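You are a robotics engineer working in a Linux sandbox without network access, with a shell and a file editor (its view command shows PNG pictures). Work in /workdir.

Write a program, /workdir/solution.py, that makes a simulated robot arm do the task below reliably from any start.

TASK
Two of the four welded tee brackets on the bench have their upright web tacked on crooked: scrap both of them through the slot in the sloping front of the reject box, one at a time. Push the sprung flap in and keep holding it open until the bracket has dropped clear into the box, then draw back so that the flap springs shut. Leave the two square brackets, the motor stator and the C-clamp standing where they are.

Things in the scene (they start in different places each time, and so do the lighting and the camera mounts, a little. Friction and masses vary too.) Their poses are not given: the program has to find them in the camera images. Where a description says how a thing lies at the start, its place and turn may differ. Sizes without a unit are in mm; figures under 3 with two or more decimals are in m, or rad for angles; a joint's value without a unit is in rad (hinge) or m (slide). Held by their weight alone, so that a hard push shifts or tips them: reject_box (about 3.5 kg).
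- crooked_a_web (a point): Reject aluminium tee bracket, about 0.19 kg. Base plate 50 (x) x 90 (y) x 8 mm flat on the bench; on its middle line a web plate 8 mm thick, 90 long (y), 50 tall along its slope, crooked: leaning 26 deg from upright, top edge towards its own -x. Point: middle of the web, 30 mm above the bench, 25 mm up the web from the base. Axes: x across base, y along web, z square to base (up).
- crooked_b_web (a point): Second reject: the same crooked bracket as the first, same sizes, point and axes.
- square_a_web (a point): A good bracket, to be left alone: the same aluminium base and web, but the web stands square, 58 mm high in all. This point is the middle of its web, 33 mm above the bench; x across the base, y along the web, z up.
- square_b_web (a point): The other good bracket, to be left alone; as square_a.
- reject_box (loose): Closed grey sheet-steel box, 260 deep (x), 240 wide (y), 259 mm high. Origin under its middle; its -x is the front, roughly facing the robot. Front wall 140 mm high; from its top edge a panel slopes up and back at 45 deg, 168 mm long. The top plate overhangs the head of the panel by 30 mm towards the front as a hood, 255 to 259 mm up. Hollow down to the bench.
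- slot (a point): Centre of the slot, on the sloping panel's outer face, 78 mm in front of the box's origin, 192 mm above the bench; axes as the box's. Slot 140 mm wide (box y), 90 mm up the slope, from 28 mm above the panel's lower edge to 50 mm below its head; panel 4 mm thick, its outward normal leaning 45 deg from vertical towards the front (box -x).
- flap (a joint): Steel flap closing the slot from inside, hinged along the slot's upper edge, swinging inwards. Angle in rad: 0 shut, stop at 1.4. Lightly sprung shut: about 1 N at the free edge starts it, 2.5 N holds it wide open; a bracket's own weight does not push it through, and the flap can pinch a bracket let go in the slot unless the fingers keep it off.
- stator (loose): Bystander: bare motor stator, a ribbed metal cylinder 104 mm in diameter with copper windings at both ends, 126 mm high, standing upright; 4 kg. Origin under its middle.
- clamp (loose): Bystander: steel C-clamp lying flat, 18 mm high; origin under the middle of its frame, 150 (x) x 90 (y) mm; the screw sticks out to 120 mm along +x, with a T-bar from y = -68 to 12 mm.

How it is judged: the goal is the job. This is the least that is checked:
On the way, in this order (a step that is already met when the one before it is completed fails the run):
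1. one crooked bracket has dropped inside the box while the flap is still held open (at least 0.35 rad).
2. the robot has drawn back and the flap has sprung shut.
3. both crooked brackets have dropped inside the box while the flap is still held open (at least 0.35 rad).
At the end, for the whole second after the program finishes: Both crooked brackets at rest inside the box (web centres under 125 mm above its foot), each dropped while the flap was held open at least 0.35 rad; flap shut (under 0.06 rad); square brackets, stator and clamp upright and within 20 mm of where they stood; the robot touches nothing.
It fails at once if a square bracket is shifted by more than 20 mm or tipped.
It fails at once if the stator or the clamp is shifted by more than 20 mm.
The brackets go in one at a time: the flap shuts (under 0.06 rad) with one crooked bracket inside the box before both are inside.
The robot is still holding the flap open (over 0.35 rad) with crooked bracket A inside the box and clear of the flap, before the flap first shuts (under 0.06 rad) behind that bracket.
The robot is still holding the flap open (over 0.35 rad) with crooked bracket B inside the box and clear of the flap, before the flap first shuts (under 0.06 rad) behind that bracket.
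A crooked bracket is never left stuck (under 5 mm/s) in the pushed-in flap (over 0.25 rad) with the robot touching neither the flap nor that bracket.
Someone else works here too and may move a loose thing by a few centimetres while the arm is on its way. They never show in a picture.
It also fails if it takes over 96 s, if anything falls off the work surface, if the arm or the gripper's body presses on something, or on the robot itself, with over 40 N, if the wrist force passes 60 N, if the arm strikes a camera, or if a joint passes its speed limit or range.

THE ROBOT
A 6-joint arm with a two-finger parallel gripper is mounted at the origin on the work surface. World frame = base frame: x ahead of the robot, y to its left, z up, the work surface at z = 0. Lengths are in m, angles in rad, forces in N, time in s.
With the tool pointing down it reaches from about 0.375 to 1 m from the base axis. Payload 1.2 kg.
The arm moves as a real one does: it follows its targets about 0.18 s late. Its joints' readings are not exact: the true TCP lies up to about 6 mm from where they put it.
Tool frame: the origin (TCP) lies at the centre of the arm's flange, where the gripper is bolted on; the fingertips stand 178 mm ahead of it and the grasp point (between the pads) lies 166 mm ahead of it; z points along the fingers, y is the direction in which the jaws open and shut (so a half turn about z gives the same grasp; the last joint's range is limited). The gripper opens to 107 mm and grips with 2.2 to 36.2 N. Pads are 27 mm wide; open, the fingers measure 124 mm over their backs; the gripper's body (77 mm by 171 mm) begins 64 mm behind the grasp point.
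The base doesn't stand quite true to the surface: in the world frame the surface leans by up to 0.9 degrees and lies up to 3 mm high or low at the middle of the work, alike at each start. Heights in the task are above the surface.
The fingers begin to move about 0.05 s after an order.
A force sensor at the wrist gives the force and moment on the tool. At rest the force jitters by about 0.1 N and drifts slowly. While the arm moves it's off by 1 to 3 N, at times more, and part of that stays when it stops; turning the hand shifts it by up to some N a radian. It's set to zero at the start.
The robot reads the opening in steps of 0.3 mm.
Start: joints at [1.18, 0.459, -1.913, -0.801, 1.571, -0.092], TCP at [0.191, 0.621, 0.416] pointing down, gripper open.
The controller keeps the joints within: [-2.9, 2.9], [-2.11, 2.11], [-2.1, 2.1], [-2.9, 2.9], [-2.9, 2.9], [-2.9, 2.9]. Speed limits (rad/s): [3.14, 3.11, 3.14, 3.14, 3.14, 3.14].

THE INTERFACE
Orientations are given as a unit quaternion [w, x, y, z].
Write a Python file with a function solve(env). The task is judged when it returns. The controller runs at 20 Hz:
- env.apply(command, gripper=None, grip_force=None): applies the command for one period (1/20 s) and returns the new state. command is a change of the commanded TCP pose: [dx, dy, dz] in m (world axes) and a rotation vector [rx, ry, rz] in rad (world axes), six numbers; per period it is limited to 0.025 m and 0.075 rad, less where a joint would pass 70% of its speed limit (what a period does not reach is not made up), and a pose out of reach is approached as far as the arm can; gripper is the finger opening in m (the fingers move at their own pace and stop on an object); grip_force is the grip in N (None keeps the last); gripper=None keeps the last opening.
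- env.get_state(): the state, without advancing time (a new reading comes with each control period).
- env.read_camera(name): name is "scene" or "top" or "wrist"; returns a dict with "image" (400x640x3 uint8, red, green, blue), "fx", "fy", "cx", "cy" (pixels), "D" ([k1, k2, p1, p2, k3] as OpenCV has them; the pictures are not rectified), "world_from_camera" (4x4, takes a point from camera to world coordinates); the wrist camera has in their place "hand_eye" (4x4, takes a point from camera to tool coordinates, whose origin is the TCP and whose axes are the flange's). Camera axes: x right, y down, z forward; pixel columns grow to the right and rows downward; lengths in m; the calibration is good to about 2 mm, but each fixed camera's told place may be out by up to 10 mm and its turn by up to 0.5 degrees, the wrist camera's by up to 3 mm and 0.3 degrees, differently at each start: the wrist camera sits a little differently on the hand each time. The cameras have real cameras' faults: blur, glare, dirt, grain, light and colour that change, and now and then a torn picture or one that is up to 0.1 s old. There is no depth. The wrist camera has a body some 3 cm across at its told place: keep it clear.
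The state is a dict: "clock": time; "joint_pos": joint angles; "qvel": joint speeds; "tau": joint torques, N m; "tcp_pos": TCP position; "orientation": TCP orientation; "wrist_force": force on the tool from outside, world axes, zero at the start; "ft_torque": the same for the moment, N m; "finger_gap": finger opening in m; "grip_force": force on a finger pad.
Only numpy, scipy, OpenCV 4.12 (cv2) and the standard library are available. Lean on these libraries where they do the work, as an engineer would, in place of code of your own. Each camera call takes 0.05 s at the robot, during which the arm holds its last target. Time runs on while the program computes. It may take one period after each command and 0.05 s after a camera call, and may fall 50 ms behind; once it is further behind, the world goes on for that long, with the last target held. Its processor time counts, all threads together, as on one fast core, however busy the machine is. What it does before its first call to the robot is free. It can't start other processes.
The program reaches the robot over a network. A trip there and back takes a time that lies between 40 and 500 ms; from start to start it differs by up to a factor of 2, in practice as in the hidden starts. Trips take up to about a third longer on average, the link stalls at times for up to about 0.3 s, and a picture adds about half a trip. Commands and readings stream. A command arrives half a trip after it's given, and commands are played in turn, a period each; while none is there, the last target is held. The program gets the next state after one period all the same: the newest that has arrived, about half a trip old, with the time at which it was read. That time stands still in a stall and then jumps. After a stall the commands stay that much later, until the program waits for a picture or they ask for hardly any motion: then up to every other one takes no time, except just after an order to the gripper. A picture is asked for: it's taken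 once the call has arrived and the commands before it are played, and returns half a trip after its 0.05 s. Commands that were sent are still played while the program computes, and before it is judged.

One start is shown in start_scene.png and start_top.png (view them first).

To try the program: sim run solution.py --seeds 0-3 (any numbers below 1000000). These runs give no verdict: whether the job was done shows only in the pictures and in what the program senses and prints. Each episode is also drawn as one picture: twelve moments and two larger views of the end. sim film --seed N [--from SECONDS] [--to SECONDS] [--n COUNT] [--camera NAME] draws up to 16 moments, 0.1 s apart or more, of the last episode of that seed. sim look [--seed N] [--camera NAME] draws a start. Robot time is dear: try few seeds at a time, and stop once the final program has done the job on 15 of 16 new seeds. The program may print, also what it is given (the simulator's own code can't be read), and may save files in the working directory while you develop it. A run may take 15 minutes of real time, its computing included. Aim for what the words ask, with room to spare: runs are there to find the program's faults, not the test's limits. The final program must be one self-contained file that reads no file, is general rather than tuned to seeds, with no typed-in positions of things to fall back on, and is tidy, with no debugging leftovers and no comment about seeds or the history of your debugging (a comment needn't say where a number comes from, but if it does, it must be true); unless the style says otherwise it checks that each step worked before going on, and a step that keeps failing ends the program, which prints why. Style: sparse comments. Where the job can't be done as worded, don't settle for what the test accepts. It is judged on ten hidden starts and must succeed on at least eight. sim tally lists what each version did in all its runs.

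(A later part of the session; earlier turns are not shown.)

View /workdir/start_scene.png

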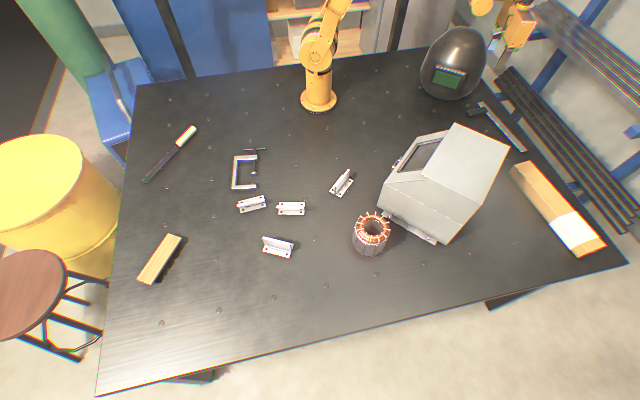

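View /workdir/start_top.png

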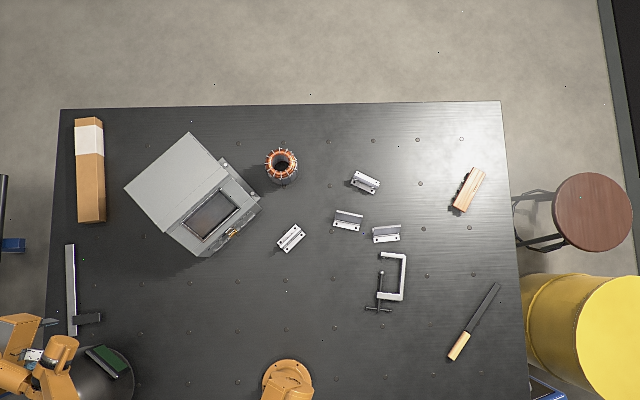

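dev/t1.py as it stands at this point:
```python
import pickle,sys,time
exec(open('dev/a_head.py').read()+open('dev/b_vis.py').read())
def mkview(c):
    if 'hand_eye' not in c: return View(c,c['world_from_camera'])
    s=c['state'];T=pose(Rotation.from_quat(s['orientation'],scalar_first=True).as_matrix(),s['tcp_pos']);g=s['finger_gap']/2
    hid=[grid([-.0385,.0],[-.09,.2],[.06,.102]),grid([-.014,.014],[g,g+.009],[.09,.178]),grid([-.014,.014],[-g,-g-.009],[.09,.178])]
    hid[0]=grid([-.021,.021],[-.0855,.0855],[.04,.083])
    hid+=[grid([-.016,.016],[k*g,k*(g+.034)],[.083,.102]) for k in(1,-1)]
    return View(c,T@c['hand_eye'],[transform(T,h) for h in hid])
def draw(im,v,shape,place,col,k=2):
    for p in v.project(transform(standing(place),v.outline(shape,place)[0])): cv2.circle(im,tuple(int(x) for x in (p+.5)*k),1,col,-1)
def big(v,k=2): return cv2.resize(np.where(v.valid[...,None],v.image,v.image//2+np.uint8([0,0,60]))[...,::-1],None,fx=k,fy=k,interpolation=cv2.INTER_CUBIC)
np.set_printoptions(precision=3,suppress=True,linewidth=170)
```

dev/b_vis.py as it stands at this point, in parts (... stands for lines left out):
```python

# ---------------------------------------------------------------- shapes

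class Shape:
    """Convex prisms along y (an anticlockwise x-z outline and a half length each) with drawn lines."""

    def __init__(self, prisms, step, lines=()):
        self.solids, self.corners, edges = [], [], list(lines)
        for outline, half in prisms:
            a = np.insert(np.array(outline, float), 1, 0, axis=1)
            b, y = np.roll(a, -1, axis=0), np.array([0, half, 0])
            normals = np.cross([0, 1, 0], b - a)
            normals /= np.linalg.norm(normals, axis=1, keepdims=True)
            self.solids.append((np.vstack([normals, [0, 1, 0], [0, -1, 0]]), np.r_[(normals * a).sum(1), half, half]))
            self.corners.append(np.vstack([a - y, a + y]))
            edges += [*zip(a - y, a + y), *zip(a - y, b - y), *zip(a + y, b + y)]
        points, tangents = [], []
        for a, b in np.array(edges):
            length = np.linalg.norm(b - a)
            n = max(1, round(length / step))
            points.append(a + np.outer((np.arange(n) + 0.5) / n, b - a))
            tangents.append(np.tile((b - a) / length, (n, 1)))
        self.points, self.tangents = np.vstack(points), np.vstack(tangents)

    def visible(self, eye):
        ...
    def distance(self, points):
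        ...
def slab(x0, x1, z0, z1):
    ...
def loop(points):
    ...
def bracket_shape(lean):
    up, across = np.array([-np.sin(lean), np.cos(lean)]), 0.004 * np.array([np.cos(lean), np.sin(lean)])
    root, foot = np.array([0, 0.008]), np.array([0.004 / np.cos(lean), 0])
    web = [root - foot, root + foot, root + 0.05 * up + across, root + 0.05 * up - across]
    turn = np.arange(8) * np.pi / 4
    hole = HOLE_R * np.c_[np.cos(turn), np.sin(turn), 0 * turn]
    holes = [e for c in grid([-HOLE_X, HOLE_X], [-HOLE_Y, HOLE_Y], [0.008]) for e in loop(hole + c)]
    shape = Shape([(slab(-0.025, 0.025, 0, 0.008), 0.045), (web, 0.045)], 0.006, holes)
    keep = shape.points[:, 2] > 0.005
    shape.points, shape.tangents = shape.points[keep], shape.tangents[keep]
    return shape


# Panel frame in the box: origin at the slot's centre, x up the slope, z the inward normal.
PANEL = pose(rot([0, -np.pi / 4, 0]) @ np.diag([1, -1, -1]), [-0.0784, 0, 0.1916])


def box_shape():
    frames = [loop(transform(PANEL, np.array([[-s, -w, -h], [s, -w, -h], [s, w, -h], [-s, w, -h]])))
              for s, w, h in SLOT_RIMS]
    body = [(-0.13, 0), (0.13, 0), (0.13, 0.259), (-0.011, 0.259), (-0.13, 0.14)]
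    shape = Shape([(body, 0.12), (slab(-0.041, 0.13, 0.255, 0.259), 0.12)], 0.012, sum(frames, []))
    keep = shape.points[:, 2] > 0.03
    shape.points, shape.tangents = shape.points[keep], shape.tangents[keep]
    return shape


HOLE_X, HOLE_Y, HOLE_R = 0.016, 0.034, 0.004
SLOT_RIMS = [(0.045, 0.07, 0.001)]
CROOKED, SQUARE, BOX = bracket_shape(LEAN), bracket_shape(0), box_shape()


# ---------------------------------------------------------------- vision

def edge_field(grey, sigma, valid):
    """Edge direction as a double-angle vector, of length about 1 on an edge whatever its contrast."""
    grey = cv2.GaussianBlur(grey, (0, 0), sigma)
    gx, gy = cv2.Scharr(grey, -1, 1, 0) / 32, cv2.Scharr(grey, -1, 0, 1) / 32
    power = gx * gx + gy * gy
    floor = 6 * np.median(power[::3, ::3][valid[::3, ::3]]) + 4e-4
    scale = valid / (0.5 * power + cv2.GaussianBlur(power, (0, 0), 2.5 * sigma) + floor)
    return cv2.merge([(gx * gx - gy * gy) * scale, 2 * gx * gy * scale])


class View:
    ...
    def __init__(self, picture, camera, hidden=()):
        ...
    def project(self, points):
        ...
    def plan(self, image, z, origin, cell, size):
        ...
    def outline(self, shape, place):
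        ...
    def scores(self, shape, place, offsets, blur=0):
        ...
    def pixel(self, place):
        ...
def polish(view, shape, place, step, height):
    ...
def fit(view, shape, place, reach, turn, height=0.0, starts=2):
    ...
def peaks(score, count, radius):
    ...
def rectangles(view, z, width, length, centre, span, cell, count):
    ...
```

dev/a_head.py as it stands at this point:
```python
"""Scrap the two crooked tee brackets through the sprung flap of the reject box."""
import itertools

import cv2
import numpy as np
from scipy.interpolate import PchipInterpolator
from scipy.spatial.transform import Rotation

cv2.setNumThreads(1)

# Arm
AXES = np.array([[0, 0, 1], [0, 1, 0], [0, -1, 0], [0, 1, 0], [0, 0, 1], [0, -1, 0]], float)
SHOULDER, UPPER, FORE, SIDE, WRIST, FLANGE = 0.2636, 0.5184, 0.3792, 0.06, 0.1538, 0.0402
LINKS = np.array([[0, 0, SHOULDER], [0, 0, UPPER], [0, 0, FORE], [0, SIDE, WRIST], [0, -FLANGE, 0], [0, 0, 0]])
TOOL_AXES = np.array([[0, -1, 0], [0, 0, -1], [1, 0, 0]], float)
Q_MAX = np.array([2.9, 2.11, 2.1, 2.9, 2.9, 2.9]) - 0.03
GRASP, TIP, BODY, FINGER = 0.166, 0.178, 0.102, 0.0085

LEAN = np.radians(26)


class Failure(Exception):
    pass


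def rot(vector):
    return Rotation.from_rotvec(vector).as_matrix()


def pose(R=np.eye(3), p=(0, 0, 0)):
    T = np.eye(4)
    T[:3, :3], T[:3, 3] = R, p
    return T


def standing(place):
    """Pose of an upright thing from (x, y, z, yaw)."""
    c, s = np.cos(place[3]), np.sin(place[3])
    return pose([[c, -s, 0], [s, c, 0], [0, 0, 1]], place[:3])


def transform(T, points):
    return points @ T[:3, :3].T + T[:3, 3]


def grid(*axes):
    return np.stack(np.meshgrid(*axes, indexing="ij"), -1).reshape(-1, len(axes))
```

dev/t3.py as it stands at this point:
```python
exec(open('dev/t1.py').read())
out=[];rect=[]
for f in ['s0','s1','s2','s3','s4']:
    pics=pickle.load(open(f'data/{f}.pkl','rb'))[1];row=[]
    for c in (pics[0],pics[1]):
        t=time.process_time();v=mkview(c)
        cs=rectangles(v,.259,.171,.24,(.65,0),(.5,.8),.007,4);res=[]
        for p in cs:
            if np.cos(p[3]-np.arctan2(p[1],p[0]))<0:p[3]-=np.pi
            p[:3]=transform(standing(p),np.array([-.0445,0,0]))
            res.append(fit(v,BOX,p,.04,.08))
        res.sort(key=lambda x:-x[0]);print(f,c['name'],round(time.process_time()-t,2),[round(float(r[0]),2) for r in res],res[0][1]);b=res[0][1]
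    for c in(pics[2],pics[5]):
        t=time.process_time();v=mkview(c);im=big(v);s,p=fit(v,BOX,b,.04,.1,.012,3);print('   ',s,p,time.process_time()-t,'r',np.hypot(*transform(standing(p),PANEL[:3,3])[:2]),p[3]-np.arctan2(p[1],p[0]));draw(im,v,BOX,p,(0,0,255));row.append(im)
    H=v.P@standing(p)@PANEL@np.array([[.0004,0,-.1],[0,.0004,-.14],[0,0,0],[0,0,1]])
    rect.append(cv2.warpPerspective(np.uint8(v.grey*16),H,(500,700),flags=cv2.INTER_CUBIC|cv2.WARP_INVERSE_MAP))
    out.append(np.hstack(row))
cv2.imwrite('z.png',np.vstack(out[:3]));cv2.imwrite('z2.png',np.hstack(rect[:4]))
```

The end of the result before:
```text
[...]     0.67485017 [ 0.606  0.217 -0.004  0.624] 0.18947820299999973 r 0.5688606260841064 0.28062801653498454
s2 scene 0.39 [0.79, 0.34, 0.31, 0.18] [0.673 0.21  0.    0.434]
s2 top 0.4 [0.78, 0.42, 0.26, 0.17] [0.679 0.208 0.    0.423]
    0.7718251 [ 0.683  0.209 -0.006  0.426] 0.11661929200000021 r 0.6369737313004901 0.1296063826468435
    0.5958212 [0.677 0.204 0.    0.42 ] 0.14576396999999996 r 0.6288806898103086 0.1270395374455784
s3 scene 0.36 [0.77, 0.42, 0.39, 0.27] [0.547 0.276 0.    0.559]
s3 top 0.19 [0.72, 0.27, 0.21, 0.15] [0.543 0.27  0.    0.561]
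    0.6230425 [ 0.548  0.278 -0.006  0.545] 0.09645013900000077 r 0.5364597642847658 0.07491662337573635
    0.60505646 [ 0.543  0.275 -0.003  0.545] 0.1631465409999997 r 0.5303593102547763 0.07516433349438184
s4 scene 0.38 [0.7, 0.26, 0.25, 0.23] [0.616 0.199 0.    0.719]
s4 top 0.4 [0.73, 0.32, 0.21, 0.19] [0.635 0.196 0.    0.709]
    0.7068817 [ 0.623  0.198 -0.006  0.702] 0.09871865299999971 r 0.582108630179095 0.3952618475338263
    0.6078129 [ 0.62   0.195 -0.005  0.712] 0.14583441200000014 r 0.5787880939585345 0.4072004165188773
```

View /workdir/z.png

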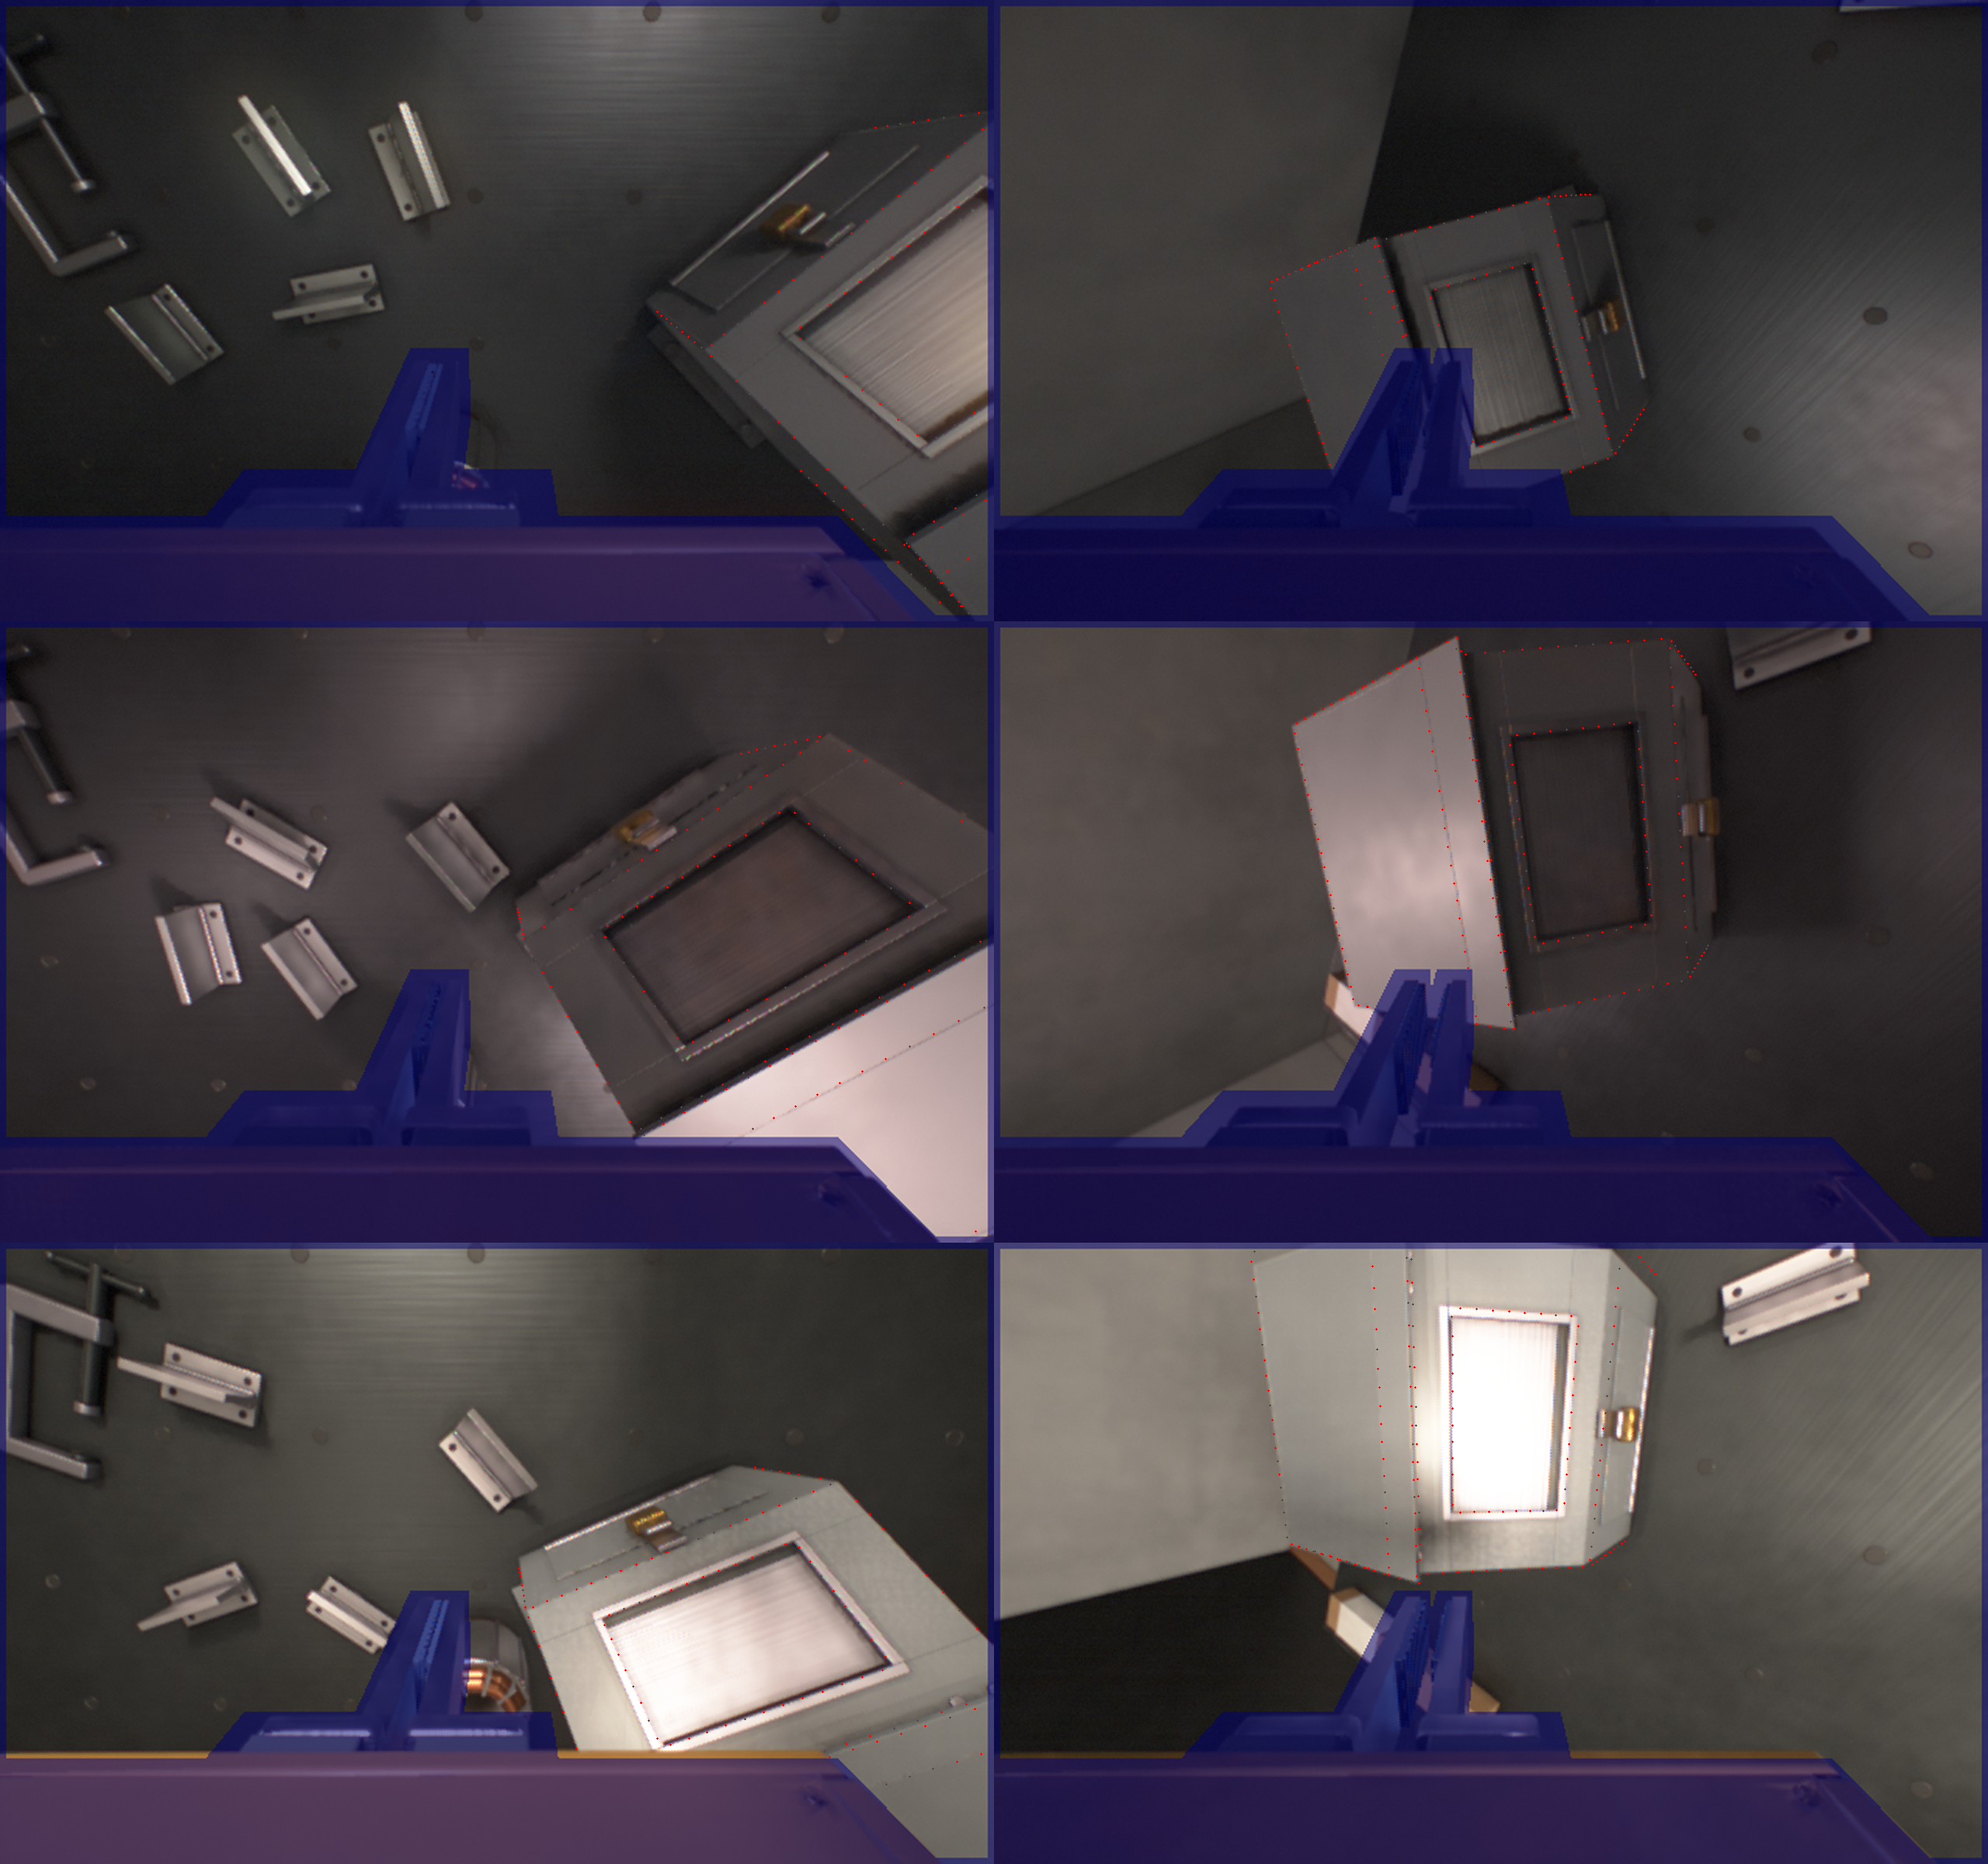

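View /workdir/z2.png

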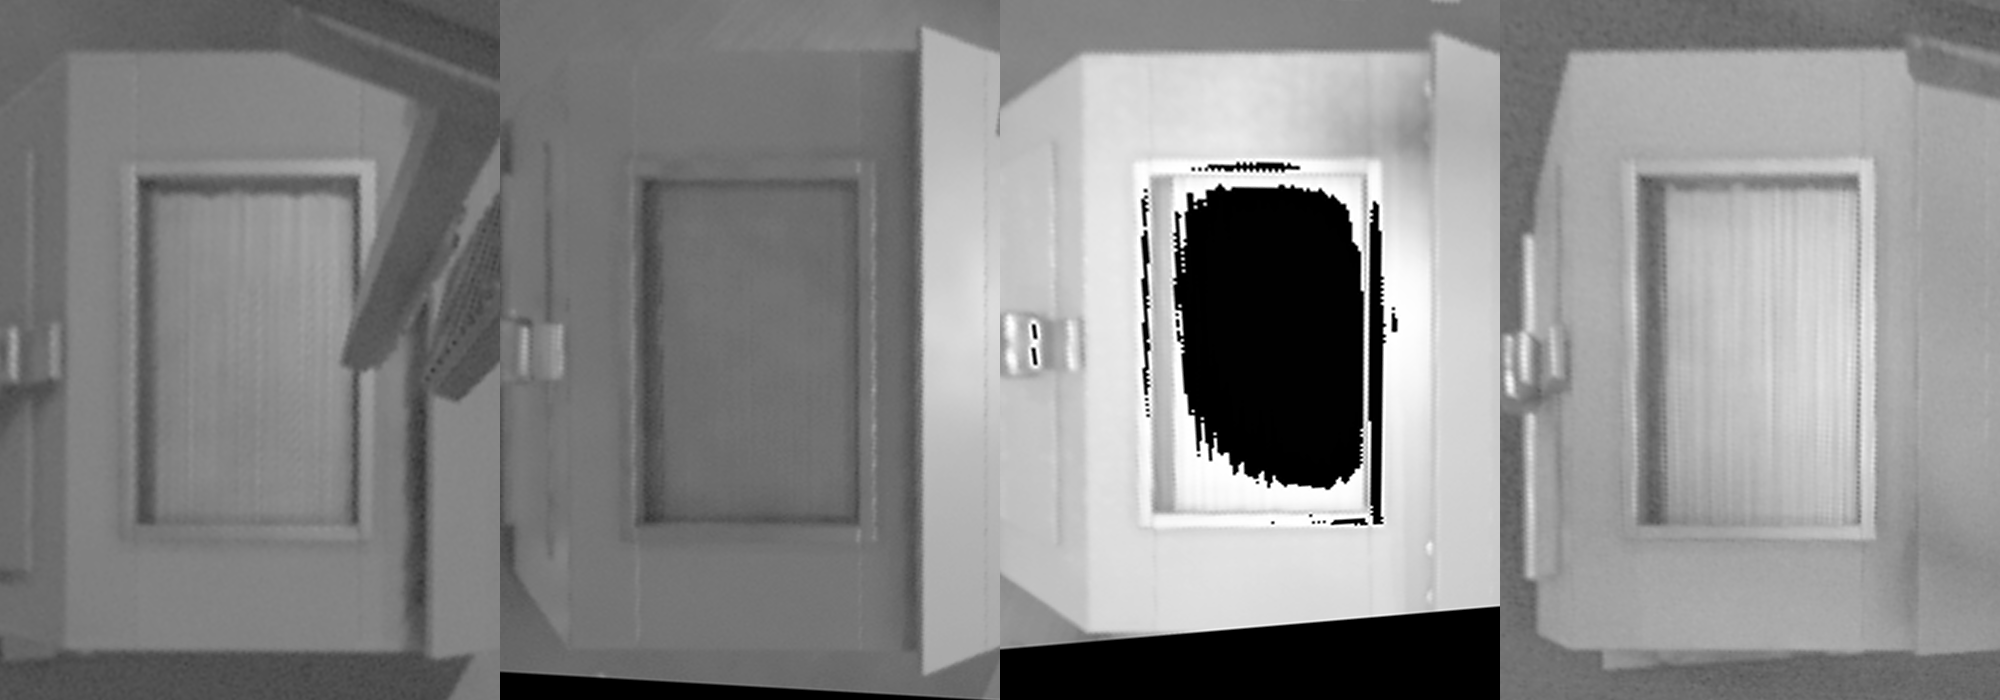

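```bash
cd /workdir; python3 - <<'E'
s=open('dev/b_vis.py').read()
s=s.replace("SLOT_RIMS = [(0.045, 0.07, 0.001)]\n","").replace("HOLE_X, HOLE_Y, HOLE_R = 0.016, 0.034, 0.004\n","")
s=s.replace("HOLE_R * np.c_","0.004 * np.c_").replace("[-HOLE_X, HOLE_X], [-HOLE_Y, HOLE_Y]","[-0.016, 0.016], [-0.034, 0.034]")
s=s.replace("""    frames = [loop(transform(PANEL, np.array([[-s, -w, -h], [s, -w, -h], [s, w, -h], [-s, w, -h]])))
              for s, w, h in SLOT_RIMS]
""","""    trim = [edge for s, w in ((0.045, 0.07), (0.051, 0.076))
            for edge in loop(transform(PANEL, np.c_[slab(-s, s, -w, w), np.full(4, -0.001)]))]
""").replace("""    shape = Shape([(body, 0.12), (slab(-0.041, 0.13, 0.255, 0.259), 0.12)], 0.012, sum(frames, []))
    keep = shape.points[:, 2] > 0.03
    shape.points, shape.tangents = shape.points[keep], shape.tangents[keep]
    return shape
""","""    return Shape([(body, 0.12), (slab(-0.041, 0.13, 0.255, 0.259), 0.12)], 0.01, trim, above=0.03)
""").replace("""    shape = Shape([(slab(-0.025, 0.025, 0, 0.008), 0.045), (web, 0.045)], 0.006, holes)
    keep = shape.points[:, 2] > 0.005
    shape.points, shape.tangents = shape.points[keep], shape.tangents[keep]
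    return shape
""","""    return Shape([(slab(-0.025, 0.025, 0, 0.008), 0.045), (web, 0.045)], 0.005, holes, above=0.005)
""").replace("step, lines=()):","step=0.02, lines=(), above=0.0):").replace("""        self.points, self.tangents = np.vstack(points), np.vstack(tangents)
""","""        keep = np.vstack(points)[:, 2] >= above
        self.points, self.tangents = np.vstack(points)[keep], np.vstack(tangents)[keep]
""").replace("box_shape()\n\n\n# ---","""box_shape()
BRACKET_BULK = Shape([(slab(-0.026, 0.026, 0, 0.058), 0.045)])


# ---""")
s+='''
def locate_box(views):
    found = []
    for view in views:
        for place in rectangles(view, 0.259, 0.171, 0.24, *BENCH, 0.007, 3):
            if np.cos(place[3] - np.arctan2(place[1], place[0])) < 0:
                place[3] -= np.pi
            place[:3] = transform(standing(place), np.array([-0.0445, 0, 0]))
            found.append(fit(view, BOX, place, 0.03, 0.08))
    score, place = max(found, key=lambda f: f[0])
    if score < 0.4:
        raise Failure("cannot find the reject box")
    return place


def locate_stator(views):
    """Centre of the copper ring that the views agree on."""
    cell, (centre, span) = 0.005, BENCH
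    origin, size = np.subtract(centre, span), tuple(int(2 * s / cell) for s in span)
    r = np.hypot(*np.mgrid[-16:17, -16:17]) * cell
    zones = [r < 0.02, (r > 0.03) & (r < 0.048), (r > 0.062) & (r < 0.08)]
    maps = []
    for view in views:
        red, green, blue = cv2.split(view.plan(view.image, 0.12, origin, cell, size).astype(np.float32))
        copper = (2 * red - green - blue) / (red + green + blue + 60)
        bore, ring, around = (cv2.filter2D(copper, -1, np.float32(zone / zone.sum())) for zone in zones)
        maps.append((ring - np.maximum(bore, around)).clip(0))
    agreed = np.prod([cv2.dilate(m, np.ones((5, 5))) for m in maps], axis=0) * sum(maps)
    return origin + cell * np.array(peaks(agreed, 1, 1)[0])


def examine(view, place, reach, turn, height):
    """Fit a square and a crooked bracket near `place`."""
    square = fit(view, SQUARE, place, reach, turn, height)
    crooked = max((fit(view, CROOKED, place + [0, 0, 0, half], reach, turn, height) for half in (0, np.pi)),
                  key=lambda f: f[0])
    score, place = max(square, crooked, key=lambda f: f[0])
    return Sighting(score, place, crooked[0] - square[0])


def apart(a, b):
    return np.linalg.norm(a[:2] - b[:2])


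def sight_brackets(view, centre, span, height=0.0):
    found = [examine(view, place, 0.022, 0.12, height)
             for place in rectangles(view, 0.008, 0.05, 0.09, centre, span, 0.003, 10)]
    kept = []
    for one in sorted(found, key=lambda f: -f.score):
        if one.score > CLUTTER_SCORE and all(apart(one.place, other.place) > 0.06 for other in kept):
            kept.append(one)
    return kept


def gather(sightings):
    """The four best supported groups of sightings, each group in the order seen."""
    groups = []
    for one in sightings:
        group = min(groups, key=lambda g: apart(g[-1].place, one.place), default=None)
        if group and apart(group[-1].place, one.place) < 0.06:
            group.append(one)
        else:
            groups.append([one])
    return sorted(groups, key=lambda g: -sum(s.score - CLUTTER_SCORE for s in g))[:4]

'''
s=s.replace('# ---------------------------------------------------------------- vision\n','''# ---------------------------------------------------------------- vision

BENCH = (0.65, 0.0), (0.4, 0.7)  # centre and half sizes of the area searched
CLUTTER_SCORE, SURE_SCORE = 0.35, 0.42
Sighting = namedtuple("Sighting", "score place crookedness")

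''')
open('dev/b_vis.py','w').write(s)
s=open('dev/a_head.py').read().replace("import itertools\n","import itertools\nfrom collections import namedtuple\n")
open('dev/a_head.py','w').write(s)
E
cat > dev/c_plan.py <<'E'

# ---------------------------------------------------------------- kinematics and planning

def frames(qs):
    """Poses of the forearm (at joint 4), the wrist link (at joint 4) and the tool, for each row of qs."""
    qs = np.atleast_2d(qs)
    T, chain = np.tile(np.eye(4), (len(qs), 1, 1)), []
    for i in range(6):
        T[:, :3, :3] = T[:, :3, :3] @ rot(np.outer(qs[:, i], AXES[i]))
        start = T.copy()
        T[:, :3, 3] += T[:, :3, :3] @ LINKS[i]
        chain.append((start, T.copy()))
    return chain[2][1], chain[3][0], T @ pose(TOOL_AXES)


def forward(q):
    return frames(q)[2][0]


def inverse(T, side):
    """Elbow-up joints for a tool pose, or None. Side +1: wrist link points away from the base, -1: towards it."""
    w = T[:3, 3] - FLANGE * T[:3, 2]
    q1 = np.arctan2(w[1], w[0]) - np.arcsin(min(1, SIDE / np.hypot(w[0], w[1])))
    B = rot([0, 0, -q1])
    M, w = B @ T[:3, :3] @ TOOL_AXES.T, B @ w
    pitch = np.arctan2(side * M[2, 1], -side * M[0, 1]) % (2 * np.pi)
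    r, z = w[0] - WRIST * np.sin(pitch), w[2] - WRIST * np.cos(pitch) - SHOULDER
    c = (r * r + z * z - UPPER ** 2 - FORE ** 2) / (2 * UPPER * FORE)
    if abs(c) > 0.96:
        return None
    bend = np.arccos(c)
    q2 = np.arctan2(r, z) - np.arctan2(FORE * np.sin(bend), UPPER + FORE * c)
    q = np.array([q1, q2, -bend, pitch - q2 - bend, side * np.arccos(np.clip(M[1, 1], -1, 1)),
                  -np.arctan2(side * M[1, 2], side * M[1, 0])])
    return q if np.all(np.abs(q) < Q_MAX) else None


def line(A, B, side, n=12):
    """Joint path of a straight tool move, or None."""
    turn = Rotation.from_matrix(B[:3, :3] @ A[:3, :3].T).as_rotvec()
    qs = [inverse(pose(rot(turn * u) @ A[:3, :3], A[:3, 3] + u * (B[:3, 3] - A[:3, 3])), side)
          for u in np.linspace(0, 1, n)]
    return None if any(q is None for q in qs) else np.array(qs)


def backed(T, distance):
    return T @ pose(p=[0, 0, -distance])


def raised(T, distance):
    return pose(p=[0, 0, distance]) @ T


def balls(points, radius):
    return np.c_[points, np.full(len(points), radius)]


def hand_blocks(gap):
    """Corner lists of the gripper's body, carriages and fingers in the tool frame."""
    blocks = [([-0.023, 0.023], [-0.0855, 0.0855], [0.04, 0.083])]
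    for k in (-1, 1):
        blocks.append(([-0.016, 0.016], [k * gap / 2, k * (gap / 2 + 0.034)], [0.083, BODY]))
        blocks.append(([-0.0135, 0.0135], [k * gap / 2, k * (gap / 2 + FINGER)], [BODY, TIP]))
    return blocks


def hand_balls(gap, held):
    parts = [balls(grid(*(np.linspace(a, b, 2 + int(abs(b - a) / 0.025)) for a, b in block)), 0)
             for block in hand_blocks(gap)]
    parts += [balls(grid([-0.03], np.linspace(-0.06, 0.06, 5), [0.02, 0.05]), 0.026),
              balls([CAMERA], 0.025), balls(grid([0], [0], [0, -0.04, -0.08]), 0.028)]
    if held is not None:
        parts.append(balls(transform(held, CROOKED.points[::4]), 0))
    return np.vstack(parts)


FOREARM_BALLS = np.vstack([balls(grid([0], [0.02], np.linspace(-0.3, 0, 9)), 0.032),
                           balls(grid([0], [-0.03, 0, 0.03, 0.06], [0]), 0.048)])
WRIST_BALLS = balls(grid([0], [SIDE], [0.04, 0.08, 0.12]), 0.035)
FOREARM_BAR = np.array([0, 0.021, -FORE / 2]), np.array([0.025, 0.016, FORE / 2])


class World:
    def __init__(self, box, stator):
        self.box, self.stator, self.brackets = box, stator, []

    def clearance(self, qs, gap, held=None, ignore=None):
        """Least distance from the robot to the things around it, for each row of qs."""
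        placed = [(b[:, :3] @ T[:, :3, :3].transpose(0, 2, 1) + T[:, None, :3, 3], b[:, 3])
                  for T, b in zip(frames(qs), (FOREARM_BALLS, WRIST_BALLS, hand_balls(gap, held)))]
        points, radii = np.hstack([p for p, _ in placed]), np.hstack([r for _, r in placed])
        local = lambda place: transform(np.linalg.inv(standing(place)), points)
        gaps = [BOX.distance(local(self.box)) - 0.005,
                np.maximum(np.linalg.norm(points[..., :2] - self.stator, axis=-1) - 0.066, points[..., 2] - 0.13)]
        gaps += [BRACKET_BULK.distance(local(place)) for place in self.brackets if place is not ignore]
        if ignore is None:
            gaps.append(points[..., 2] - 0.02)
        return (np.min(gaps, axis=0) - radii).min(1)

    def route(self, a, b, gap, held=None):
        """A smooth, clear joint path from a to b, arched upwards as far as needed; None if there is none."""
        need = min(0.04, self.clearance([a, b], gap, held).min() - 0.003)
        for arch, early in itertools.product((0, 0.1, 0.2, 0.35, 0.5), (0.3, 0.08)):
            knots = {u: a + (b - a) * u - [0, arch * np.sin(np.pi * u) ** 0.25, 0, 0, 0, 0] for u in (early, 1 - early)}
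            if a[4] * b[4] < 0:
                # The wrist changes side through its singularity, with only joint 5 and the base turning there.
                cross = np.r_[(a[0] + b[0]) / 2, FLIP_JOINTS, 0, (a[5] + b[5]) / 2]
                step = np.r_[0.05 * (b[0] - a[0]), 0, 0, 0, 0.2 * np.sign(b[4]), 0]
                knots = {0.45: cross - step, 0.55: cross + step}
                if arch:
                    knots |= {0.12: a - [0, arch, 0, 0, 0, 0], 0.88: b - [0, arch, 0, 0, 0, 0]}
            us, qs = zip(*sorted({0: a, 1: b, **knots}.items(), key=lambda knot: knot[0]))
            path = PchipInterpolator(us, qs)(np.linspace(0, 1, 61))
            if self.clearance(path[::2], gap, held).min() >= need and self_clear(path[::2]):
                return path
        return None


def self_clear(qs):
    forearm, _, tool = frames(qs)
    hand, T = hand_balls(0.107, None), np.linalg.inv(forearm) @ tool
    points = hand[:, :3] @ T[:, :3, :3].transpose(0, 2, 1) + T[:, None, :3, 3]
    gaps = np.linalg.norm((np.abs(points - FOREARM_BAR[0]) - FOREARM_BAR[1]).clip(0), axis=-1) - hand[:, 3]
    return gaps.min() > 0.002


# tool: its pose in the bracket's frame; held: the bracket's pose in the tool's once gripped.
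Grip = namedtuple("Grip", "tool held width opening cost")
STANDOFF, LIFT = 0.075, 0.09
HALF_TURN = pose(rot([0, 0, np.pi]))


def grips():
    """Pinches on the web's faces, and for tight places grips across its ends."""
    def tool(up_web, shift, tilt, spin):
        at = [-up_web * np.sin(LEAN), shift, 0.008 + up_web * np.cos(LEAN)]
        return backed(pose(rot([0, -tilt, 0]) @ np.diag([1, -1, -1]) @ rot([0, 0, spin]), at), GRASP)

    for spin, short, shift in itertools.product((-np.pi / 2, np.pi / 2), (0, 0.1, 0.2), (0, -0.012, 0.012)):
        held = np.linalg.inv(tool(0.033, shift, LEAN, spin))
        yield Grip(tool(0.033, shift, LEAN - short, spin), held, 0.008, 0.038, 5 * short + 25 * abs(shift))
    for spin, tilt in itertools.product((0, np.pi), (0.2, 0.45, 0, -0.2)):
        T = tool(0.016, 0, tilt, spin)
        yield Grip(T, np.linalg.inv(T), 0.09, 0.107, 2 + 2 * abs(tilt - 0.2))


def plan_grip(world, place, q_now, inertia=0.15):
    """The cheapest grip that is in reach and clear all the way, with its wrist side."""
    options = []
    for grip, side in itertools.product(GRIPS, (-1, 1)):
        T = standing(place) @ grip.tool
        qs = [inverse(X, side) for X in (backed(T, STANDOFF), backed(T, STANDOFF / 2), T, raised(T, LIFT))]
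        if any(q is None for q in qs) or not self_clear(qs):
            continue
        room = world.clearance(qs, grip.opening, ignore=place).min()
        if room > 0.004:
            cost = grip.cost + 150 * max(0, 0.028 - room) + (side > 0) + inertia * np.abs(qs[0] - q_now).max()
            options.append((cost, grip, side))
    return min(options, key=lambda option: option[0], default=(np.inf, None, None))


def slot_pose(box, grip, held, turned):
    """Tool pose with the bracket pushed home, lying across the slot."""
    pinch = grip.width < 0.05
    R = rot([0, 0, np.pi / 2 * pinch + np.pi * turned])
    corners = transform(held, np.vstack(CROOKED.corners)) @ R.T
    middle = (corners.min(0) + corners.max(0)) / 2
    at = [-0.003, -middle[1], 0.028 - GRASP] if pinch else [-0.003 - middle[0], 0, 0.04 - GRASP]
    return standing(box) @ PANEL @ pose(R, at)


GRIPS = list(grips())

E
python3 - <<'E'
s=open('/workdir/dev/a_head.py').read()
s=s.replace("Q_MAX = np.array([2.9, 2.11, 2.1, 2.9, 2.9, 2.9]) - 0.03\n","Q_MAX = np.array([2.85, 2.06, 2.07, 2.75, 2.85, 2.3])\nFLIP_JOINTS = 0.45, -1.25, np.pi - 1.7\n").replace("0.102, 0.0085\n","0.102, 0.0085\nCAMERA = 0.082, 0.023, 0.02\n")
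open('/workdir/dev/a_head.py','w').write(s)
E
cat > dev/t4.py <<'E'
import time,collections
exec(open('dev/a_head.py').read()+open('dev/b_vis.py').read()+open('dev/c_plan.py').read())
np.set_printoptions(precision=3,suppress=True,linewidth=170)
rng=np.random.default_rng(0);C=collections.Counter();t=time.process_time()
q0=np.array([-.3,.5,-1.4,2.4,-1.57,0])
for it in range(200):
    r=rng.uniform(.58,.72);a=rng.uniform(.28,.6);box=np.array([r*np.cos(a),r*np.sin(a),-.004,rng.uniform(.4,.85)])
    while 1:
        st=np.array([rng.uniform(.7,.85),rng.uniform(-.15,.03)])
        if BOX.distance(transform(np.linalg.inv(standing(box)),np.r_[st,.05]))>.09:break
    w=World(box,st)
    while len(w.brackets)<4:
        p=np.array([rng.uniform(.41,.73),rng.uniform(-.33,.02),-.004,rng.uniform(0,6.28)])
        if BOX.distance(transform(np.linalg.inv(standing(box)),p[:3]+[0,0,.05]))>.07 and apart(p,st)>.125 and all(apart(p,b)>.11 for b in w.brackets):w.brackets.append(p)
    p=w.brackets[0];c,g,side=plan_grip(w,p,q0)
    if g is None:C['none']+=1;print('none',p,box,st);continue
    T=standing(p)@g.tool
    C[(g.width,round(g.cost,1),side)]+=1
    room=w.clearance([inverse(T,side),inverse(backed(T,STANDOFF),side)],g.opening,ignore=p).min()
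    if room<.015:C['tight']+=1
    if w.route(q0,inverse(backed(T,STANDOFF),side),g.opening) is None:C['noroute1']+=1
    w.brackets.pop(0);ok=0
    for tu in (0,1):
        S=slot_pose(box,g,g.held,tu);L=line(backed(S,.18),S,-1)
        if L is not None and self_clear(L):
            ok+=1
            if w.route(inverse(raised(T,LIFT),side),L[0],g.width,g.held) is None:C['noroute2']+=1
    C['slot',g.width,ok]+=1
    if not ok:print('slot',box,g.width,np.hypot(*box[:2]),[inverse(backed(S,d),-1) for d in (0,.1,.18)])
print(sorted(C.items(),key=str),(time.process_time()-t)/200)
E
export OMP_NUM_THREADS=1 OPENBLAS_NUM_THREADS=1; python3 dev/t4.py
```

```bash
cd /workdir; cat > dev/t5.py <<'E'
exec(open('dev/t1.py').read())
for f in ['s0','s1','s2','s3','s4']:
    pics=pickle.load(open(f'data/{f}.pkl','rb'))[1];t=time.process_time()
    V=[mkview(c) for c in pics[:2]];b=locate_box(V);print(f,b,locate_stator(V),time.process_time()-t)
    al=[]
    for c in pics[:4]:
        t=time.process_time();v=mkview(c)
        if c['name']!='wrist':v=View(c,c['world_from_camera'],[transform(standing(b),k) for k in BOX.corners]);S=sight_brackets(v,*BENCH)
        else:S=sight_brackets(v,(.58,-.15),(.3,.35),.012)
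        al+=S;print('  ',c['name'],round(time.process_time()-t,2),np.array([s.score for s in S]))
    for g in gather(al):print('     ',g[-1].place,np.array([s.score for s in g]),np.array([s.crookedness for s in g]))
    for c in pics[2],pics[5]:print('  box',fit(mkview(c),BOX,b,.03,.1,.012,4))
E
export OMP_NUM_THREADS=1 OPENBLAS_NUM_THREADS=1; python3 dev/t5.py
```

```text
slot [ 0.528  0.245 -0.004  0.482] 0.09 0.581694198194107 [array([ 0.25 ,  0.527, -1.983,  1.43 , -1.734, -0.166]), None, None]
slot [ 0.526  0.258 -0.004  0.483] 0.008 0.5858181882043443 [array([ 0.284,  0.504, -1.972,  1.461, -1.711,  1.429]), None, None]
slot [ 0.511  0.308 -0.004  0.555] 0.008 0.5966720177735667 [array([ 0.38 ,  0.518, -1.943,  1.474, -1.695,  1.446]), array([ 0.341,  0.305, -2.052,  1.582, -1.722,  1.418]), None]
slot [ 0.501  0.294 -0.004  0.573] 0.008 0.5813814303590521 [array([ 0.347,  0.499, -1.983,  1.457, -1.73 ,  1.41 ]), None, None]
slot [ 0.566  0.173 -0.004  0.5  ] 0.008 0.5923371553073021 [array([ 0.037,  0.536, -1.928,  1.519, -1.893,  1.231]), array([-0.062,  0.339, -2.028,  1.643, -1.957,  1.152]), None]
slot [ 0.515  0.307 -0.004  0.549] 0.008 0.5993753346746602 [array([ 0.38 ,  0.521, -1.936,  1.477, -1.691,  1.45 ]), array([ 0.342,  0.309, -2.045,  1.584, -1.717,  1.423]), None]
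slot [ 0.556  0.17  -0.004  0.41 ] 0.09 0.5816639476040859 [array([ 0.084,  0.531, -1.951,  1.472, -1.799, -0.235]), array([ 0.012,  0.323, -2.059,  1.586, -1.849, -0.289]), None]
slot [ 0.506  0.295 -0.004  0.545] 0.008 0.5861523602406276 [array([ 0.361,  0.504, -1.972,  1.46 , -1.701,  1.44 ]), None, None]
slot [ 0.49   0.33  -0.004  0.45 ] 0.008 0.590827088432926 [array([ 0.513,  0.512, -1.952,  1.464, -1.526,  1.616]), array([ 0.528,  0.301, -2.054,  1.573, -1.516,  1.626]), None]
slot [ 0.518  0.277 -0.004  0.443] 0.008 0.587248732316189 [array([ 0.359,  0.504, -1.969,  1.456, -1.63 ,  1.511]), None, None]
slot [ 0.52   0.282 -0.004  0.524] 0.09 0.5914788494948591 [array([ 0.332,  0.535, -1.924,  1.478, -1.706, -0.136]), array([ 0.291,  0.325, -2.036,  1.581, -1.735, -0.167]), None]
slot [ 0.567  0.17  -0.004  0.421] 0.09 0.5914410006131966 [array([ 0.078,  0.544, -1.915,  1.497, -1.811, -0.247]), array([ 0.005,  0.341, -2.024,  1.606, -1.86 , -0.303]), None]
slot [ 0.539  0.269 -0.004  0.555] 0.008 0.6025163409638999 [array([ 0.264,  0.531, -1.921,  1.496, -1.775,  1.362]), array([ 0.201,  0.325, -2.029,  1.605, -1.818,  1.315]), None]
slot [ 0.548  0.238 -0.004  0.501] 0.008 0.5970512808773737 [array([ 0.208,  0.524, -1.936,  1.489, -1.777,  1.36 ]), array([ 0.143,  0.316, -2.043,  1.601, -1.821,  1.312]), None]
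slot [ 0.513  0.297 -0.004  0.458] 0.008 0.5931292979538357 [array([ 0.405,  0.512, -1.953,  1.464, -1.609,  1.533]), array([ 0.393,  0.298, -2.059,  1.571, -1.617,  1.524]), None]
slot [ 0.553  0.208 -0.004  0.48 ] 0.008 0.5911580730996591 [array([ 0.17 ,  0.516, -1.955,  1.481, -1.789,  1.348]), array([ 0.1  ,  0.307, -2.059,  1.597, -1.836,  1.296]), None]
slot [ 0.507  0.318 -0.004  0.61 ] 0.008 0.5984377717609308 [array([ 0.382,  0.522, -1.937,  1.482, -1.731,  1.408]), array([ 0.331,  0.312, -2.045,  1.59 , -1.766,  1.371]), None]
slot [ 0.54   0.232 -0.004  0.54 ] 0.09 0.5876832839752386 [array([ 0.187,  0.54 , -1.925,  1.494, -1.817, -0.254]), array([ 0.112,  0.336, -2.033,  1.605, -1.869, -0.312]), None]
slot [ 0.552  0.198 -0.004  0.483] 0.008 0.5868187716466289 [array([ 0.113,  0.517, -1.957,  1.488, -1.829,  1.303]), array([ 0.031,  0.312, -2.059,  1.609, -1.885,  1.24 ]), None]
slot [ 0.545  0.245 -0.004  0.422] 0.008 0.5978357745222554 [array([ 0.268,  0.519, -1.941,  1.474, -1.68 ,  1.461]), array([ 0.233,  0.306, -2.049,  1.581, -1.704,  1.436]), None]
slot [ 0.542  0.246 -0.004  0.513] 0.09 0.5954827549542003 [array([ 0.235,  0.544, -1.908,  1.494, -1.766, -0.199]), array([ 0.177,  0.338, -2.02 ,  1.598, -1.806, -0.243]), None]
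slot [ 0.55   0.22  -0.004  0.508] 0.008 0.5922341713952854 [array([ 0.157,  0.523, -1.944,  1.492, -1.816,  1.317]), array([ 0.08 ,  0.317, -2.048,  1.609, -1.869,  1.259]), None]
slot [ 0.545  0.235 -0.004  0.602] 0.008 0.5932799487894547 [array([ 0.151,  0.535, -1.928,  1.517, -1.884,  1.241]), array([ 0.056,  0.337, -2.028,  1.639, -1.947,  1.165]), None]
slot [ 0.53   0.245 -0.004  0.504] 0.008 0.5840478381925317 [array([ 0.267,  0.503, -1.977,  1.461, -1.737,  1.402]), None, None]
[('tight', 10), (('slot', 0.008, 0), 18), (('slot', 0.008, 1), 27), (('slot', 0.008, 2), 126), (('slot', 0.09, 0), 6), (('slot', 0.09, 1), 23), ((0.008, 0, -1), 61), ((0.008, 0, 1), 27), ((0.008, 0.3, -1), 10), ((0.008, 0.3, 1), 3), ((0.008, 0.5, -1), 17), ((0.008, 0.5, 1), 2), ((0.008, 0.8, -1), 5), ((0.008, 0.8, 1), 4), ((0.008, 1.0, -1), 24), ((0.008, 1.0, 1), 7), ((0.008, 1.3, -1), 8), ((0.008, 1.3, 1), 3), ((0.09, 2.0, -1), 7), ((0.09, 2.4, -1), 8), ((0.09, 2.4, 1), 3), ((0.09, 2.8, -1), 5), ((0.09, 2.8, 1), 6)] 0.066515745705
```

```text
s0 [0.597 0.368 0.    0.781] [ 0.77  -0.025] 0.166435491
   scene 0.5 [0.569 0.548 0.524 0.448 0.428 0.399 0.364]
   top 0.39 [0.696 0.648 0.578 0.574 0.404 0.354]
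   wrist 0.26 [0.756 0.749 0.745 0.697]
   wrist 0.28 [0.827 0.811 0.791 0.632 0.434]
      [ 0.636 -0.326 -0.009  2.086] [0.548 0.574 0.756 0.827] [-0.125 -0.129 -0.119 -0.285]
      [ 0.463 -0.186 -0.011  5.235] [0.696 0.745 0.791] [0.218 0.185 0.332]
      [ 0.595 -0.146 -0.009  0.178] [0.428 0.578 0.697 0.811] [-0.051 -0.032 -0.189 -0.278]
      [ 0.467 -0.06  -0.011  5.049] [0.648 0.749 0.632] [0.162 0.314 0.222]
  box (np.float32(0.719696), array([ 0.608,  0.358, -0.005,  0.775]))
  box (np.float32(0.67878664), array([0.604, 0.362, 0.   , 0.775]))
s1 [0.61  0.211 0.    0.636] [ 0.775 -0.06 ] 0.14980101999999973
   scene 0.32 [0.659 0.59  0.574 0.56  0.502 0.421 0.377 0.368]
   top 0.37 [0.609 0.599 0.591 0.587 0.517 0.364 0.355]
   wrist 0.47 [0.791 0.746 0.729 0.696 0.416]
   wrist 0.34 [0.828 0.784 0.78  0.673 0.361]
      [ 0.508 -0.178 -0.008  5.744] [0.659 0.591 0.696 0.828] [0.271 0.139 0.203 0.349]
      [ 0.628 -0.291 -0.009  1.639] [0.56  0.599 0.746 0.78 ] [-0.144 -0.145 -0.272 -0.444]
      [ 0.648 -0.176 -0.004  2.088] [0.502 0.587 0.791 0.784] [-0.132 -0.107 -0.238 -0.281]
      [ 0.529 -0.011 -0.007  2.267] [0.574 0.609 0.729 0.673] [0.169 0.182 0.256 0.198]
  box (np.float32(0.61052454), array([ 0.611,  0.218, -0.008,  0.626]))
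  box (np.float32(0.63779026), array([ 0.606,  0.217, -0.004,  0.625]))
s2 [0.672 0.21  0.    0.444] [0.725 0.   ] 0.15579964600000018
   scene 0.31 [0.564 0.515 0.512 0.499 0.434 0.369 0.358 0.351]
   top 0.31 [0.631 0.618 0.532 0.51  0.452 0.368 0.357]
   wrist 0.28 [0.836 0.77  0.727 0.695 0.42  0.396 0.384 0.353]
   wrist 0.28 [0.723 0.674 0.659 0.653 0.437]
      [ 0.444 -0.254 -0.011  2.821] [0.512 0.631 0.77  0.723] [-0.106 -0.087 -0.283 -0.17 ]
      [ 0.516  0.013 -0.009  5.444] [0.434 0.618 0.836 0.653] [0.101 0.158 0.318 0.27 ]
      [ 0.662 -0.297 -0.012  0.342] [0.351 0.532 0.695 0.674] [ 0.009 -0.111 -0.285 -0.208]
      [ 0.687 -0.141 -0.008  5.622] [0.51  0.727 0.659] [0.077 0.26  0.204]
  box (np.float32(0.79538804), array([ 0.684,  0.21 , -0.007,  0.427]))
  box (np.float32(0.74114853), array([ 0.683,  0.211, -0.006,  0.433]))
s3 [0.547 0.277 0.    0.559] [ 0.835 -0.115] 0.2124844570000004
   scene 0.31 [0.54  0.534 0.474 0.389 0.354 0.35 ]
   top 0.49 [0.646 0.617 0.607 0.599 0.356]
   wrist 0.27 [0.845 0.732 0.619 0.396]
   wrist 0.27 [0.703 0.689 0.608 0.564 0.424]
      [ 0.501 -0.043 -0.004  2.516] [0.35  0.617 0.845 0.689] [ 0.05   0.079 -0.239 -0.274]
      [ 0.415 -0.214 -0.005  0.93 ] [0.599 0.732 0.703] [-0.026 -0.279 -0.136]
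      [ 0.539 -0.26  -0.006  1.269] [0.607 0.619 0.608] [0.212 0.233 0.137]
      [ 0.717 -0.058 -0.003  5.066] [0.646 0.564] [0.202 0.184]
  box (np.float32(0.6548549), array([ 0.548,  0.278, -0.006,  0.548]))
  box (np.float32(0.5745713), array([ 0.543,  0.275, -0.003,  0.542]))
s4 [0.635 0.197 0.    0.709] [0.78 0.  ] 0.15494493299999945
   scene 0.31 [0.631 0.622 0.581 0.538 0.496 0.394 0.382 0.38 ]
   top 0.34 [0.578 0.539 0.527 0.516 0.412]
   wrist 0.53 [0.853 0.744 0.705 0.688 0.51 ]
   wrist 0.45 [0.83  0.761 0.654 0.609]
      [ 0.519 -0.195 -0.011  0.237] [0.622 0.578 0.688 0.83 ] [0.236 0.164 0.227 0.392]
      [ 0.496 -0.026 -0.003  0.59 ] [0.581 0.527 0.853 0.609] [-0.205  0.043 -0.2   -0.08 ]
      [ 0.674 -0.181 -0.009  4.517] [0.631 0.539 0.705 0.654] [0.217 0.17  0.24  0.17 ]
      [ 0.409 -0.28  -0.01   0.749] [0.496 0.516 0.744 0.761] [-0.11   0.014 -0.374 -0.252]
  box (np.float32(0.62343323), array([ 0.623,  0.198, -0.005,  0.704]))
  box (np.float32(0.6096941), array([ 0.619,  0.194, -0.004,  0.703]))
```

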